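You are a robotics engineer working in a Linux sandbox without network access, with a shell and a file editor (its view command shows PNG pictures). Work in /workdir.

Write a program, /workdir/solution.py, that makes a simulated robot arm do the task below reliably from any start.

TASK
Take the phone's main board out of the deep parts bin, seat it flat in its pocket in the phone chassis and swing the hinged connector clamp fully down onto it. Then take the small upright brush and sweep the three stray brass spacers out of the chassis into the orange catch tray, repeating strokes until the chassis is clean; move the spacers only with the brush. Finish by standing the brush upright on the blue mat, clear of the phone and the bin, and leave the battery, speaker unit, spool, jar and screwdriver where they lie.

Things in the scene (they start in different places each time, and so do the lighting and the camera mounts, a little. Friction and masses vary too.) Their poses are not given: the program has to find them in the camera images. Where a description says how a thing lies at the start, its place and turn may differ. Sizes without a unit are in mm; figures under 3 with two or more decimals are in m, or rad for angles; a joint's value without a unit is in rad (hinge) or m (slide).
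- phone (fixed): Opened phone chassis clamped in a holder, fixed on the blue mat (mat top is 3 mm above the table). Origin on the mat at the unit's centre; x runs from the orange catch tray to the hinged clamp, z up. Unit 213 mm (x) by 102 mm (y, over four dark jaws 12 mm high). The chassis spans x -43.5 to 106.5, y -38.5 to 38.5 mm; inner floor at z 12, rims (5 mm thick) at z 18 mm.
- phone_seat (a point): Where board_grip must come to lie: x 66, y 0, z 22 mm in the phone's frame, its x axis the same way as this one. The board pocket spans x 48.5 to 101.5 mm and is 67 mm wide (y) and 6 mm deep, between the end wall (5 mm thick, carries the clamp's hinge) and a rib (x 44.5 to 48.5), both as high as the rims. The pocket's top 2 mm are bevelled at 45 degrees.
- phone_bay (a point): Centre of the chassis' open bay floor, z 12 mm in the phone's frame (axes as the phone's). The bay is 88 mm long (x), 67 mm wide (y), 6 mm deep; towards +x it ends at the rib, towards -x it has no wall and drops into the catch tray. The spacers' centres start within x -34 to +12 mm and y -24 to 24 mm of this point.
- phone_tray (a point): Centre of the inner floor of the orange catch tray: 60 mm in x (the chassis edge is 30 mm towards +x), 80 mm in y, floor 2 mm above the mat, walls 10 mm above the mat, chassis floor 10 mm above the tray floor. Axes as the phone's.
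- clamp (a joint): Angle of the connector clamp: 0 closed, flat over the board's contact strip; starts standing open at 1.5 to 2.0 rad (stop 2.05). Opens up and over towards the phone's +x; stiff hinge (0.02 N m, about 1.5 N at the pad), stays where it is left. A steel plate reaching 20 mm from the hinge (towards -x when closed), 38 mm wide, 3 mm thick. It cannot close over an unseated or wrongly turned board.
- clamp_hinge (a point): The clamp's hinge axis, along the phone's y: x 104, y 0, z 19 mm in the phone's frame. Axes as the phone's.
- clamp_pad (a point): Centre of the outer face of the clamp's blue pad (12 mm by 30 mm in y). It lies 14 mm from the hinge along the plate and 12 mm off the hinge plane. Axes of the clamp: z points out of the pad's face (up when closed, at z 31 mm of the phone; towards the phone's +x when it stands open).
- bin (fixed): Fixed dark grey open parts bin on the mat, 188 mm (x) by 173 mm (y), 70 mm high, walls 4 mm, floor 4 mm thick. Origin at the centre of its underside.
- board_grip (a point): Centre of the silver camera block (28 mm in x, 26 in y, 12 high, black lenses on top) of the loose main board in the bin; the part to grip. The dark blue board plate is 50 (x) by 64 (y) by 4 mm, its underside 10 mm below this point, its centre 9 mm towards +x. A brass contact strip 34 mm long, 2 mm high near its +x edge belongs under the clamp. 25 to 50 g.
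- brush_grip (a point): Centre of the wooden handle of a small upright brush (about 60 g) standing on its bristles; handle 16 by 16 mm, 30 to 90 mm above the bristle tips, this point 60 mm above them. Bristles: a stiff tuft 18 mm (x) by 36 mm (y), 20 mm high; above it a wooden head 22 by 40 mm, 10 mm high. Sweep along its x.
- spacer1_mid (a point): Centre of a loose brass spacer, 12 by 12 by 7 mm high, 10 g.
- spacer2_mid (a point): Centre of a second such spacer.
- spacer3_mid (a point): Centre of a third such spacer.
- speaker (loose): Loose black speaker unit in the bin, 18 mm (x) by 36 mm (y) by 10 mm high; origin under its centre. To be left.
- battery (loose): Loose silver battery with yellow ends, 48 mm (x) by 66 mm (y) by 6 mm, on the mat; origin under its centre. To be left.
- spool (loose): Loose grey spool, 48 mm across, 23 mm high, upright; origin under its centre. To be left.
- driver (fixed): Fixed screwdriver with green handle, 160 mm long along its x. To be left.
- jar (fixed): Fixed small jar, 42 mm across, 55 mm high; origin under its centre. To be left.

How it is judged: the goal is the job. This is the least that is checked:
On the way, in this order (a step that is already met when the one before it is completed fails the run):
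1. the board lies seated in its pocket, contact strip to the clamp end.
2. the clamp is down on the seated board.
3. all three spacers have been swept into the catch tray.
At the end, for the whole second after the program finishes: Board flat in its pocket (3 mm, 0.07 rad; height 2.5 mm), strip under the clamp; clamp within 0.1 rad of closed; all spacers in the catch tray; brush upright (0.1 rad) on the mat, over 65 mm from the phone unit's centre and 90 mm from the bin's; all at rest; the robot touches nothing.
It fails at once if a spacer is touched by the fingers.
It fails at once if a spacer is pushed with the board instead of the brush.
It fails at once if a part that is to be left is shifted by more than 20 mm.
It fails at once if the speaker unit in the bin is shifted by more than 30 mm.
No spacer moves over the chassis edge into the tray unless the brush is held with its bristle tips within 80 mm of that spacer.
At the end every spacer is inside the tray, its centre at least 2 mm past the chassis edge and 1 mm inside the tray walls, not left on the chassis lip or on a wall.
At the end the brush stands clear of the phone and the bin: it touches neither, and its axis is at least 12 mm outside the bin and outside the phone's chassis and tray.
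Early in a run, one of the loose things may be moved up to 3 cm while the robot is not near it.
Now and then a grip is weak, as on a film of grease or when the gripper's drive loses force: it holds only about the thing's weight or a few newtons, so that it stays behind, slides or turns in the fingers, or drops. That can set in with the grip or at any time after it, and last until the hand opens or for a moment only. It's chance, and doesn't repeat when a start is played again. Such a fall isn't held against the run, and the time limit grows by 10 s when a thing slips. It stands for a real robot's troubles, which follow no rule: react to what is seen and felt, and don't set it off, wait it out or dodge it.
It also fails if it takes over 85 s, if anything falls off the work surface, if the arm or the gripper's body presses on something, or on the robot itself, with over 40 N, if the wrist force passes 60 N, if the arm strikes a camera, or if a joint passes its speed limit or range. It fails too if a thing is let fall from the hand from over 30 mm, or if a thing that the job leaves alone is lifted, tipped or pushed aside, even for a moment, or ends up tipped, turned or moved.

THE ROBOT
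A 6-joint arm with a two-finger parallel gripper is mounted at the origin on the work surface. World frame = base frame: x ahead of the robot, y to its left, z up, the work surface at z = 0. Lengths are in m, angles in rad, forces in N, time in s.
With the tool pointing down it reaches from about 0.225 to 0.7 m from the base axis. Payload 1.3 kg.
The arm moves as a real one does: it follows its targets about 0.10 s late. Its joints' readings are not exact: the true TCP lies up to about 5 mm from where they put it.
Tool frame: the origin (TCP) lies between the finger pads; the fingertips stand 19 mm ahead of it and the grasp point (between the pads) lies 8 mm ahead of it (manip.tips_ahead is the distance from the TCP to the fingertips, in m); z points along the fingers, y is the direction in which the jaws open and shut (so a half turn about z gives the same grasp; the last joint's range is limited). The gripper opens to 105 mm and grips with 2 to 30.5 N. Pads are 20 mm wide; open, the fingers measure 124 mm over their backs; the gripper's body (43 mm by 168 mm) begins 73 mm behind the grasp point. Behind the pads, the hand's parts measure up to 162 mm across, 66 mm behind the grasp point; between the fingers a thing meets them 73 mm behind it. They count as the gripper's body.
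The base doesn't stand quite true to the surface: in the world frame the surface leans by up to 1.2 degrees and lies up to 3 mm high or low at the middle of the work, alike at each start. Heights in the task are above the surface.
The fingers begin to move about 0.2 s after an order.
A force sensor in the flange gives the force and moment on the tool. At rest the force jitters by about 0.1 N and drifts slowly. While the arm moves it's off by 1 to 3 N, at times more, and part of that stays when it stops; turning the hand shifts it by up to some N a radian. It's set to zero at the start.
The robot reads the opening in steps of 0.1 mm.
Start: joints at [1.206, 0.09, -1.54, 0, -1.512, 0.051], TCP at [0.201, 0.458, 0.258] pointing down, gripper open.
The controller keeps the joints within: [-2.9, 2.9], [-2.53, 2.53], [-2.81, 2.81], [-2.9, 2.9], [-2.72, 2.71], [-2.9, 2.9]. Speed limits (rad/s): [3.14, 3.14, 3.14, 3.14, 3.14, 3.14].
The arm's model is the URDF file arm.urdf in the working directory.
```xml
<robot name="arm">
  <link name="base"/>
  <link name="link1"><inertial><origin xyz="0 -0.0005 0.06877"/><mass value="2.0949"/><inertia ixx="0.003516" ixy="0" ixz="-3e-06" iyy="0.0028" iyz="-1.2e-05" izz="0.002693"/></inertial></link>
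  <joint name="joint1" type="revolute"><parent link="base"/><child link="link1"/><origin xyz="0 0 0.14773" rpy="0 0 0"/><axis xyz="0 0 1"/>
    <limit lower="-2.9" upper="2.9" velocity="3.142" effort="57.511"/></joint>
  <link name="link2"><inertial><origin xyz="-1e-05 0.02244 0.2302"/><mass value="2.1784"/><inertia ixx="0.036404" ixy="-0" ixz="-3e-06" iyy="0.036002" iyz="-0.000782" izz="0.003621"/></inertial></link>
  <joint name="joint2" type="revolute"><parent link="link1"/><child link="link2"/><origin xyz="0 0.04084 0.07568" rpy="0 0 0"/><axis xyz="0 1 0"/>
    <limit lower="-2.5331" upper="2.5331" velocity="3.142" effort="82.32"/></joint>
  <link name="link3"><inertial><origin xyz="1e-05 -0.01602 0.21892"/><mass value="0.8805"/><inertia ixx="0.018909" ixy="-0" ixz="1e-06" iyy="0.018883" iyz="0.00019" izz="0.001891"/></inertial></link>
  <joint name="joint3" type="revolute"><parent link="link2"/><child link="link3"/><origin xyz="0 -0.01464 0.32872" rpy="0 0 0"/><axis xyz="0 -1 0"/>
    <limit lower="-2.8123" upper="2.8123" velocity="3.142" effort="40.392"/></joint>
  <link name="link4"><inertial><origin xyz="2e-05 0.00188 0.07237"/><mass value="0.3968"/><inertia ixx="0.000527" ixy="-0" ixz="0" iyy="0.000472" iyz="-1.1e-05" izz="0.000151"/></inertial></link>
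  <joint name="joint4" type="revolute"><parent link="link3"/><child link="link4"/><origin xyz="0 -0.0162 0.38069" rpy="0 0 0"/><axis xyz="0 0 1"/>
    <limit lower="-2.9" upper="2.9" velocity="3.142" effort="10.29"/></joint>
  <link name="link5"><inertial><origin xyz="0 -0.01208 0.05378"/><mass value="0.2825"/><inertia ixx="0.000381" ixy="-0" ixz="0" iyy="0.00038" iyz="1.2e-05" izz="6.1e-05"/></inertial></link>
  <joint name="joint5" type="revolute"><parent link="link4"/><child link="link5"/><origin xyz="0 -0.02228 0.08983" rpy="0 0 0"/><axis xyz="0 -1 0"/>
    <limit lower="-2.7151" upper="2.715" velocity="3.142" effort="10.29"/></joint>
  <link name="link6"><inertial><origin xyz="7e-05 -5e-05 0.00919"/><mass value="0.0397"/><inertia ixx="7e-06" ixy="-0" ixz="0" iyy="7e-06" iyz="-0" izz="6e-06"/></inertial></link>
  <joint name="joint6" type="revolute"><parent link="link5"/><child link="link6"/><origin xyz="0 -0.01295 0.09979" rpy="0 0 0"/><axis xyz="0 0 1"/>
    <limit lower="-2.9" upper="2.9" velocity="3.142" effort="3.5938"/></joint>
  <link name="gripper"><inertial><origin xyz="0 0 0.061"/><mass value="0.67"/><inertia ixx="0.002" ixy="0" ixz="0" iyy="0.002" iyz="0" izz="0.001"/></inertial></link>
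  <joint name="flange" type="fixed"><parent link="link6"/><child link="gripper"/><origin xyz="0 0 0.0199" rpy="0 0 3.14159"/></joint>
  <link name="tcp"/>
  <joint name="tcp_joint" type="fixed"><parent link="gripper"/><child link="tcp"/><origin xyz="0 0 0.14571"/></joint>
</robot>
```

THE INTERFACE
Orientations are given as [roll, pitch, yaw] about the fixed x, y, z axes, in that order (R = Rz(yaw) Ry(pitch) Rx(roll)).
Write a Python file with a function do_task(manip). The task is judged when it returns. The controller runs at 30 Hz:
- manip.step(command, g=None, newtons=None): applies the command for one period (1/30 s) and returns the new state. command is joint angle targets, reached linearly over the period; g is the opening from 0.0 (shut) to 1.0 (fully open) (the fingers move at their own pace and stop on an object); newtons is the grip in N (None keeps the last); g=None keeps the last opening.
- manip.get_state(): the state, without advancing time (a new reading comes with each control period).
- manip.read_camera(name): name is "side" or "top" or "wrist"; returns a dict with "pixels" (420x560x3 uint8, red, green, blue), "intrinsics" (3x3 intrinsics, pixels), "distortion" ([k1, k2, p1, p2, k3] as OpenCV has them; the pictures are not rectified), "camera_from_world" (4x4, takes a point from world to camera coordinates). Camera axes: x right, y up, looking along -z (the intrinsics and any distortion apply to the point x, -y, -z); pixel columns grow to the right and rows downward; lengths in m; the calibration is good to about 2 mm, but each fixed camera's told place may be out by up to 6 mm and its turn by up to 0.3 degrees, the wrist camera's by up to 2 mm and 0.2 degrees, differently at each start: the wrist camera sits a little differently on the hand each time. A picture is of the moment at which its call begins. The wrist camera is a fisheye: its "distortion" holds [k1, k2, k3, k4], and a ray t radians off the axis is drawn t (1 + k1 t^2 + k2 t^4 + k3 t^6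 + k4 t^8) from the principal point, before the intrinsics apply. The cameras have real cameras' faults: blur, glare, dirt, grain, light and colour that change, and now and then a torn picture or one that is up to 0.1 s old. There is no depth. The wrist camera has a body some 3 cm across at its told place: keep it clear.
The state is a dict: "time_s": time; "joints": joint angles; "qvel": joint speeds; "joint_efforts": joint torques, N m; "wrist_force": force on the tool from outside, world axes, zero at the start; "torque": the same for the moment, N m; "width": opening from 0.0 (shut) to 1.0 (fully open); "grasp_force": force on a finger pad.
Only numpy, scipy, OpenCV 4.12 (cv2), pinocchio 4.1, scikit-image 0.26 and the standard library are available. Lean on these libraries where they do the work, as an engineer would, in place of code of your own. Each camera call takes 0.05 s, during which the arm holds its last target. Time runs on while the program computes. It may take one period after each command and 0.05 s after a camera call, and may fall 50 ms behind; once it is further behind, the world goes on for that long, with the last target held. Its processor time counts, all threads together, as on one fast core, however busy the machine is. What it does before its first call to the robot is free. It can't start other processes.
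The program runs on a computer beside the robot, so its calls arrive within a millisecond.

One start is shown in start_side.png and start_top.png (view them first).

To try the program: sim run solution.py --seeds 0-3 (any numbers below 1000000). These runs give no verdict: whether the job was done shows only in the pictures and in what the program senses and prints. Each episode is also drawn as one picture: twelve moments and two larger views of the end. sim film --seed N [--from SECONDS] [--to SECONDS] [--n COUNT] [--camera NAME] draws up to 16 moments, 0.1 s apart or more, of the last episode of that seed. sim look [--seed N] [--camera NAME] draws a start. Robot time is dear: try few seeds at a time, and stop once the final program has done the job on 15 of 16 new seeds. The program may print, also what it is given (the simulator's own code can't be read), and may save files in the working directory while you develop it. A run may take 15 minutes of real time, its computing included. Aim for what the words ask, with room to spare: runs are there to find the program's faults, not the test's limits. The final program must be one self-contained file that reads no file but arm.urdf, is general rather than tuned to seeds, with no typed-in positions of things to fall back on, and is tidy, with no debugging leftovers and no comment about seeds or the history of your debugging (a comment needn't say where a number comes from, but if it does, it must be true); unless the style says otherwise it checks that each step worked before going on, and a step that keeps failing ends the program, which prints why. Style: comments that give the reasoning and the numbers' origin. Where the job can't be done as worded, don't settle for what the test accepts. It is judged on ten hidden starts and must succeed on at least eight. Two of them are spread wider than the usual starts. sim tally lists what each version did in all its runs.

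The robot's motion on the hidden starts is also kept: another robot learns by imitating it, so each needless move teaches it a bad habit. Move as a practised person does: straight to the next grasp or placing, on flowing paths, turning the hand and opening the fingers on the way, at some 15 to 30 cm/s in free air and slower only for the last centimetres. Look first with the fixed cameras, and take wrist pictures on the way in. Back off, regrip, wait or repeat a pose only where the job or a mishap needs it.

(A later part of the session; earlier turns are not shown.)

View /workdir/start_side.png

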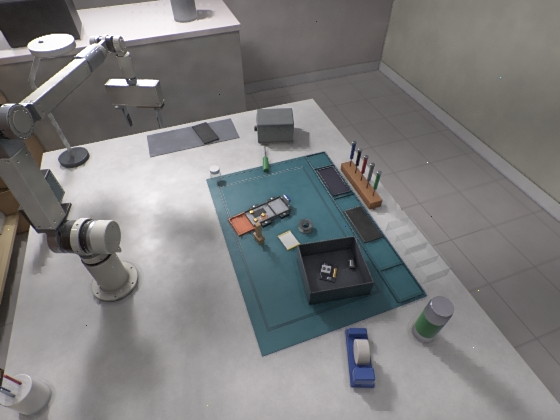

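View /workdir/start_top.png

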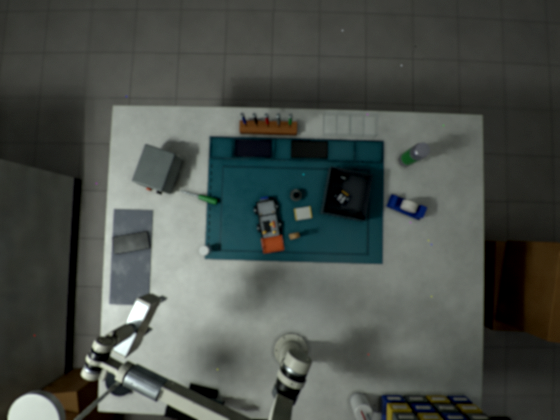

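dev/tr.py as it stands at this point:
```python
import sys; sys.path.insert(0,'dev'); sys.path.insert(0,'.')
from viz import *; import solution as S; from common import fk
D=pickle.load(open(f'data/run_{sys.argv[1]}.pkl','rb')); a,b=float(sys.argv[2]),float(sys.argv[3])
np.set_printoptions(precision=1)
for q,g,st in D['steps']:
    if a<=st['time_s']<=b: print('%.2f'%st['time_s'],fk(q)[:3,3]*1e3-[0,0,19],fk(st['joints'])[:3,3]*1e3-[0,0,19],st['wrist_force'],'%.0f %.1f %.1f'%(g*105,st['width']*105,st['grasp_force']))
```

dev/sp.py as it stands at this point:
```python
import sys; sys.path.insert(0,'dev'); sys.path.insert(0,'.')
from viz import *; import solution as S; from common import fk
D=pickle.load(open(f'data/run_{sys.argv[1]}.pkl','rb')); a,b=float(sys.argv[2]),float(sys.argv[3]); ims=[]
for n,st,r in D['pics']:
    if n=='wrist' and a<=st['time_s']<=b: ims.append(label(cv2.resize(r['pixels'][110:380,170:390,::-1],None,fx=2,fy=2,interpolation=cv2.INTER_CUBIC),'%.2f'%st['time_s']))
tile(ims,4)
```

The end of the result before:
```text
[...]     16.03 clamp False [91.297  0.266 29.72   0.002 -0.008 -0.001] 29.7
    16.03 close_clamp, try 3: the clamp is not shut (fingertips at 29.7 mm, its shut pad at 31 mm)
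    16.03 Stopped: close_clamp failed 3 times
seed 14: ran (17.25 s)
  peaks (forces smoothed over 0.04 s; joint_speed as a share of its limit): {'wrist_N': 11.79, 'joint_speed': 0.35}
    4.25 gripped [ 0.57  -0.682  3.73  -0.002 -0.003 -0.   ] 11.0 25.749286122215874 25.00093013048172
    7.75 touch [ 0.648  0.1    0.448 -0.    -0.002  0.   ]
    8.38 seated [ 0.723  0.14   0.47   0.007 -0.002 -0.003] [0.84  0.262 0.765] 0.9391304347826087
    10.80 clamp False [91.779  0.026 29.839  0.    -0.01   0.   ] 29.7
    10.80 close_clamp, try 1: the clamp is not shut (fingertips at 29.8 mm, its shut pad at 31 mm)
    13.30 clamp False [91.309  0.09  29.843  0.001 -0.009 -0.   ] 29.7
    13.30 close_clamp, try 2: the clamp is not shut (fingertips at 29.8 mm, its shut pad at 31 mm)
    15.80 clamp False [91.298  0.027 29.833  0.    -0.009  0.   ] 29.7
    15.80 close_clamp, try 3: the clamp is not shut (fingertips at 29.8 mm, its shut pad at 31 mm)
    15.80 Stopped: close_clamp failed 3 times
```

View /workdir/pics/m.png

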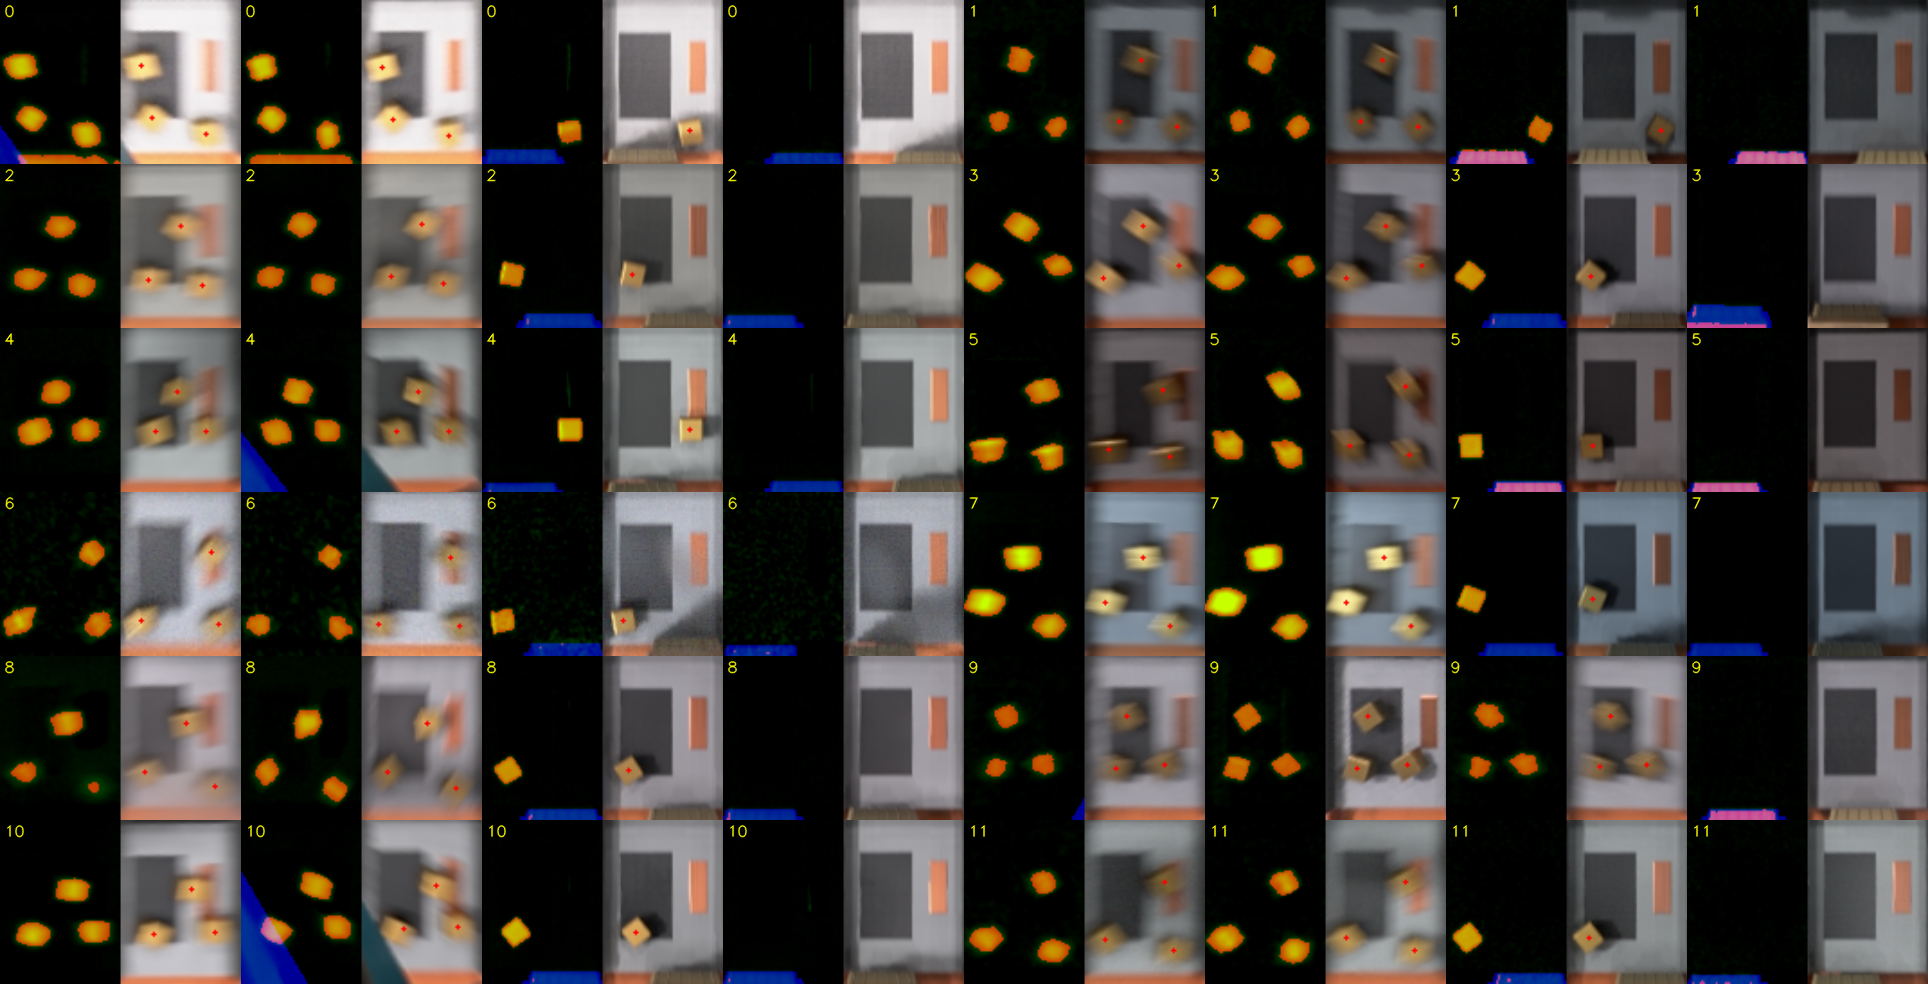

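```bash
cd /workdir; python3 dev/tr.py 12 9.2 10.9 | awk 'NR%2'; echo;  python3 dev/tr.py 13 9.2 11.1| awk 'NR%2'; python3 dev/tr.py 12 14.6 16.3 | awk 'NR%2';grep -A3 -B3 wide /tmp/o.txt; python3 dev/tr.py 5 19 21.2 | awk 'NR%3==0'; python3 dev/sp.py 12 14 21.5; cp pics/m.png pics/m0.png;  python3 dev/sp.py 5 17 22
```

View /workdir/pics/m0.png

View /workdir/pics/m.png

```text
9.20 [656.7 226.1  56.9] [641.3 229.4  64. ] [0.3 1.4 0.1] 0 1.5 0.0
9.27 [662.3 225.4  50.4] [653.5 227.5  62.5] [1.6 3.5 0.3] 0 0.5 0.0
9.33 [663.8 225.3  42.5] [661.5 226.3  57.7] [0.7 1.9 0.7] 0 0.5 0.0
9.40 [663.7 225.6  34.9] [664.2 225.5  49.9] [0.1 2.6 0.1] 0 0.5 0.0
9.47 [663.9 225.9  31.5] [665.  225.6  41.8] [0.3 2.9 0.6] 0 0.5 0.0
9.53 [661.8 226.   31. ] [665.2 225.7  36.5] [ 0.5  2.2 -0.3] 0 0.5 0.0
9.60 [658.4 226.7  31.6] [663.8 225.1  32.6] [1.6 3.1 0.5] 0 0.5 0.0
9.67 [655.7 228.1  35.9] [660.  224.5  29.1] [ 0.8  2.6 -0.4] 0 0.5 0.0
9.73 [653.6 229.2  40.2] [656.2 225.3  30.2] [ 0.4  2.1 -0.3] 0 0.5 0.0
9.80 [651.1 229.6  43.1] [654.2 227.   35.5] [ 1.6  2.7 -1.2] 0 0.5 0.4
9.87 [648.2 229.2  44.6] [652.4 228.2  40.7] [ 1.4  2.  -0. ] 0 0.5 0.4
9.93 [644.8 229.1  45.2] [650.  228.8  44. ] [ 0.9  2.9 -0. ] 0 0.5 0.4
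10.00 [641.5 229.2  46.5] [646.9 229.1  45.6] [2.1 3.7 1. ] 0 0.5 0.6
10.07 [638.2 229.5  47.7] [643.3 229.4  46.8] [ 1.5  2.4 -0.3] 0 0.5 0.5
10.13 [634.8 229.9  48.4] [639.7 229.6  47.6] [ 2.1  2.9 -0.6] 0 0.5 0.4
10.20 [631.4 230.5  48.4] [636.1 229.9  48.2] [ 1.5  2.3 -0.4] 0 0.5 0.3
10.27 [628.  231.1  47.5] [632.7 230.3  48.4] [ 1.7  2.6 -0.3] 0 0.5 0.3
10.33 [625.5 231.4  46. ] [629.3 230.9  48.1] [2.2 2.2 0.6] 0 0.5 0.3
10.40 [624.1 231.5  44.5] [626.5 231.4  47.1] [0.8 2.1 2. ] 0 0.5 0.4
10.47 [623.  231.7  43.3] [624.5 231.7  45.8] [0.3 2.8 2.8] 0 0.5 1.3
10.53 [622.1 231.7  42.1] [623.2 232.   44.9] [-1.9  2.1  4.8] 0 0.5 2.1
10.60 [621.  231.9  40.8] [622.2 232.1  44. ] [-3.3  2.1  6.3] 0 0.5 3.0
10.67 [619.9 232.   39.5] [620.9 232.3  42.9] [-4.4  2.1  7.3] 0 0.5 3.3
10.73 [620.5 232.1  41.3] [619.5 232.5  41.5] [-5.5  1.6  6.6] 34 0.5 3.1
10.80 [621.5 232.   43.9] [618.9 232.6  40.9] [-1.1  1.9  2.5] 34 0.5 0.9
10.87 [621.8 231.9  49.4] [619.  232.6  41.3] [0.5 2.3 0.1] 34 0.5 0.0

9.20 [691.  165.3  49.8] [681.7 167.2  60.9] [ 4.4  4.  -0.5] 0 0.5 0.0
9.27 [692.5 165.2  41.7] [690.  166.4  56.6] [4.4 3.5 0.2] 0 0.5 0.0
9.33 [692.2 165.3  34. ] [692.8 165.8  49. ] [ 3.8  3.6 -0.3] 0 0.5 0.0
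9.40 [692.  165.5  30.7] [693.4 165.9  40.7] [3.7 4.3 0.2] 0 0.5 0.0
9.47 [689.  165.8  30.3] [693.2 165.8  35.3] [4.9 4.1 0.5] 0 0.5 0.0
9.53 [685.4 166.5  31.6] [690.7 165.   30.3] [4.7 2.  0.1] 0 0.5 0.0
9.60 [683.3 167.9  37. ] [686.3 164.5  27.9] [4.3 3.9 0.2] 0 0.5 0.0
9.67 [681.1 168.9  40.8] [683.4 165.3  31.1] [ 5.2  3.8 -1.1] 0 0.5 0.4
9.73 [678.5 169.   43.5] [681.8 166.8  36.9] [4.9 3.8 0.9] 0 0.5 0.4
9.80 [675.2 168.7  44.3] [679.8 167.9  41.9] [5.3 3.9 1.1] 0 0.5 0.4
9.87 [671.7 168.5  44.8] [677.1 168.3  44.5] [5.6 4.3 0.1] 0 0.5 0.4
9.93 [668.2 168.6  46. ] [674.  168.5  45.7] [6.1 4.8 1.3] 0 0.5 0.7
10.00 [664.7 168.8  47. ] [670.2 168.7  46.5] [5.3 5.  0.2] 0 0.5 0.5
10.07 [661.4 169.2  47.4] [666.4 168.7  47. ] [ 5.   5.3 -0.1] 0 0.5 0.4
10.13 [658.  169.7  47.1] [662.7 168.8  47.3] [5.5 3.6 0.1] 0 0.5 0.3
10.20 [654.8 170.2  45.8] [659.3 169.2  47.3] [5.6 4.2 0.4] 0 0.5 0.3
10.27 [653.1 170.4  44.4] [656.1 169.7  46.7] [4.9 3.9 1.2] 0 0.5 0.3
10.33 [651.8 170.5  43. ] [653.7 170.1  45.5] [3.6 3.2 1. ] 0 0.5 0.6
10.40 [650.9 170.6  41.9] [652.1 170.3  44.3] [3.1 3.2 3.6] 0 0.5 1.4
10.47 [649.9 170.6  40.8] [651.  170.4  43.3] [1.8 3.1 5. ] 0 0.5 2.1
10.53 [648.8 170.7  39.5] [650.  170.5  42.4] [0.1 2.7 6.5] 0 0.5 2.7
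10.60 [647.6 170.8  38.3] [648.7 170.7  41.1] [-0.1  1.8  5.9] 0 0.5 2.8
10.67 [646.7 170.9  37.4] [647.2 170.9  39.4] [-0.4  2.8  5.1] 0 0.5 2.4
10.73 [645.9 171.   36.9] [646.1 171.   37.8] [1.3 4.  3.3] 0 0.5 1.6
10.80 [644.4 171.   36.1] [646.  171.1  37.6] [2.  2.7 4.2] 0 0.5 2.5
10.87 [642.4 171.3  34.4] [645.9 171.1  37.6] [4.3 2.5 5.3] 0 0.5 2.5
10.93 [640.2 171.5  32.5] [645.8 171.1  37.5] [7.8 2.5 6. ] 0 0.5 2.9
11.00 [638.4 171.6  31. ] [645.6 171.1  37.5] [10.9  2.5  6.1] 0 0.5 3.0
11.07 [636.9 171.8  29.7] [645.2 171.2  37.5] [11.6  2.7  7.3] 0 0.5 3.5
14.60 [555.8 242.   77.2] [558.4 242.9  90.5] [0.9 2.8 0.2] 0 15.9 14.6
14.72 [557.  242.4  77.8] [556.4 242.1  80.4] [ 0.2  3.3 -0.7] 0 15.9 14.6
14.78 [558.  242.7  78. ] [556.6 242.2  78.8] [ 0.3  2.3 -0. ] 0 15.9 14.6
14.85 [558.5 242.7  76. ] [557.2 242.4  78.3] [0.1 2.4 0.3] 0 15.9 14.6
14.92 [558.7 242.6  72.7] [557.8 242.7  77. ] [-0.6  2.   0. ] 0 15.9 14.6
14.98 [558.6 242.4  70.2] [558.5 243.   74.6] [-0.1  2.1 -0.7] 0 15.9 14.6
15.05 [557.3 242.3  69.5] [559.  243.1  72.2] [ 0.   2.2 -0.7] 0 15.9 14.6
15.12 [552.5 243.   69.6] [558.3 242.6  70.2] [ 0.4  3.1 -0.1] 0 15.9 14.6
15.18 [546.1 244.5  71.4] [554.7 242.2  67.2] [-0.   3.   0.4] 0 15.9 14.6
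15.25 [539.5 246.   73.2] [548.5 242.8  67. ] [ 0.3  2.4 -1.9] 0 15.9 14.6
15.32 [533.2 247.3  73.9] [541.6 244.3  68.6] [ 1.8  2.5 -0.8] 0 15.9 14.6
15.38 [526.8 248.   73.5] [535.1 245.8  70.2] [ 1.   3.2 -1. ] 0 15.9 14.6
15.45 [520.1 248.8  73. ] [528.8 246.9  70.7] [ 0.4  3.  -1.1] 0 15.9 14.6
15.52 [513.4 249.7  72.9] [522.2 247.6  70.4] [-0.1  2.1 -0.2] 0 15.9 14.6
15.58 [506.9 250.8  73.2] [515.5 248.4  70. ] [ 1.2  3.1 -1.1] 0 15.9 14.6
15.65 [500.3 251.9  73.5] [508.8 249.3  70. ] [0.6 2.5 0.9] 0 15.9 14.6
15.72 [493.8 252.8  73.5] [502.4 250.4  70.4] [ 0.5  1.3 -1.3] 0 15.9 14.6
15.78 [487.1 253.7  73.2] [495.9 251.6  71. ] [ 0.3  2.7 -1.4] 0 15.9 14.6
15.85 [480.4 254.4  72.7] [489.3 252.8  71.6] [ 0.   2.5 -0.7] 0 15.9 14.6
15.92 [475.2 255.   72.1] [482.8 253.8  71.8] [0.3 2.7 0.1] 0 15.9 14.6
15.98 [473.8 255.1  71.8] [477.  254.5  71.7] [ 0.4  3.2 -0.5] 0 15.9 14.6
16.10 [473.7 255.   71.7] [473.5 255.1  71.6] [ 0.1  2.4 -0.2] 0 15.9 14.6
16.17 [474.1 254.7  73.8] [473.5 255.1  71.7] [0.3 2.8 0. ] 0 15.9 14.6
16.23 [474.3 254.5  79.2] [473.  254.8  71.8] [ 0.9  2.7 -0.5] 0 15.9 14.6
16.30 [477.3 254.6  84.8] [471.8 254.1  74.2] [ 0.3  2.3 -0.8] 0 15.9 14.6
    19.03 phone (array([553.203, 180.859,   6.61 ,   0.008,   0.004,  -0.095]), np.float64(-1.3))
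    19.03 left []
    19.85 held [  0.19   -0.104 -47.476   0.001  -0.004  -0.003] 0.53
    19.85   wide [-14.368  -1.039 -55.432   0.003   0.316   0.001] 0.73
    20.94 park [ 0.427  0.207 -0.318  0.    -0.001  0.   ]
    21.94 stands [ 1.178 -0.109 -0.012 -0.003  0.004 -0.002] 0.9333333333333333
1 run
--
    16.02 left [array([-40.,  -4.]), array([-40.,   8.])]
    16.20 stroke -16.5 2.0
    16.70 held [  0.398   0.52  -47.626   0.001  -0.004  -0.001] 0.29
    16.70   wide [  3.709   0.596 -49.55    0.     -0.084  -0.009] 0.96
    16.70 phone (array([526.151, 246.971,   9.938,   0.009,   0.005,  -0.143]), np.float64(1.3))
    17.77 phone (array([526.023, 247.074,   9.562,   0.009,   0.005,  -0.143]), np.float64(1.0))
    17.77 left []
19.12 [501.3 198.1  70.3] [501.  197.4  68.9] [ 5.  -1.9 -1. ] 0 15.8 25.0
19.22 [501.4 197.3  73.4] [501.1 197.6  69.3] [ 5.3 -1.4 -0.5] 0 15.8 25.0
19.32 [502.4 197.   87.2] [498.8 196.6  71.6] [ 5.  -2.5 -1.8] 0 15.8 25.0
19.42 [502.4 192.2  99.8] [500.1 196.8  85.2] [ 4.9 -2.5  0.3] 0 15.8 25.0
19.52 [497.1 177.3  99.7] [502.  192.3  99.7] [ 5.2 -1.1 -1.5] 0 15.8 25.0
19.62 [489.7 154.5  96.2] [499.1 177.7 103. ] [5.8 1.5 0.2] 0 15.8 25.0
19.72 [483.6 128.9  95.4] [491.  154.5  99.1] [ 4.4  0.6 -1.3] 0 15.8 25.0
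19.82 [477.9 103.3  96.1] [484.5 128.6  97.9] [ 6.  -0.4 -0.9] 0 15.8 25.0
20.11 [469.6  71.5  94.3] [475.6  87.9  98.3] [4.9 0.4 1. ] 0 15.8 25.0
20.21 [466.4  58.9  86.6] [471.4  73.2  95.4] [ 4.5 -1.9 -0.5] 0 15.8 25.0
20.31 [465.1  54.2  74.7] [468.4  60.4  87.7] [ 4.  -0.7 -0.5] 0 15.8 25.0
20.41 [465.4  55.8  61. ] [467.3  55.5  77.7] [ 5.1 -1.6 -0.9] 0 15.8 25.0
20.51 [465.4  56.4  53. ] [467.   55.6  64.3] [ 5.6 -0.8 -0.8] 0 15.8 25.0
20.61 [466.5  57.   53. ] [465.8  55.6  54.7] [ 4.9 -0.7 -1.2] 0 15.8 25.0
20.71 [467.1  57.1  53.4] [466.7  56.3  53.5] [ 4.4 -2.5 -0.5] 0 15.8 25.0
20.81 [466.9  56.9  51.9] [467.2  56.7  53.4] [ 3.9 -1.6 -0.3] 0 15.8 25.0
20.91 [466.5  56.7  49.9] [467.6  56.8  52.7] [ 4.6 -2.1  0.7] 0 15.8 25.0
21.01 [466.9  56.9  51.2] [467.7  56.9  52.1] [ 2.9 -2.1  7.8] 34 15.8 25.0
21.11 [466.8  56.8  51.3] [467.7  56.9  52. ] [ 2.9 -2.2  7.9] 34 15.8 25.0
```

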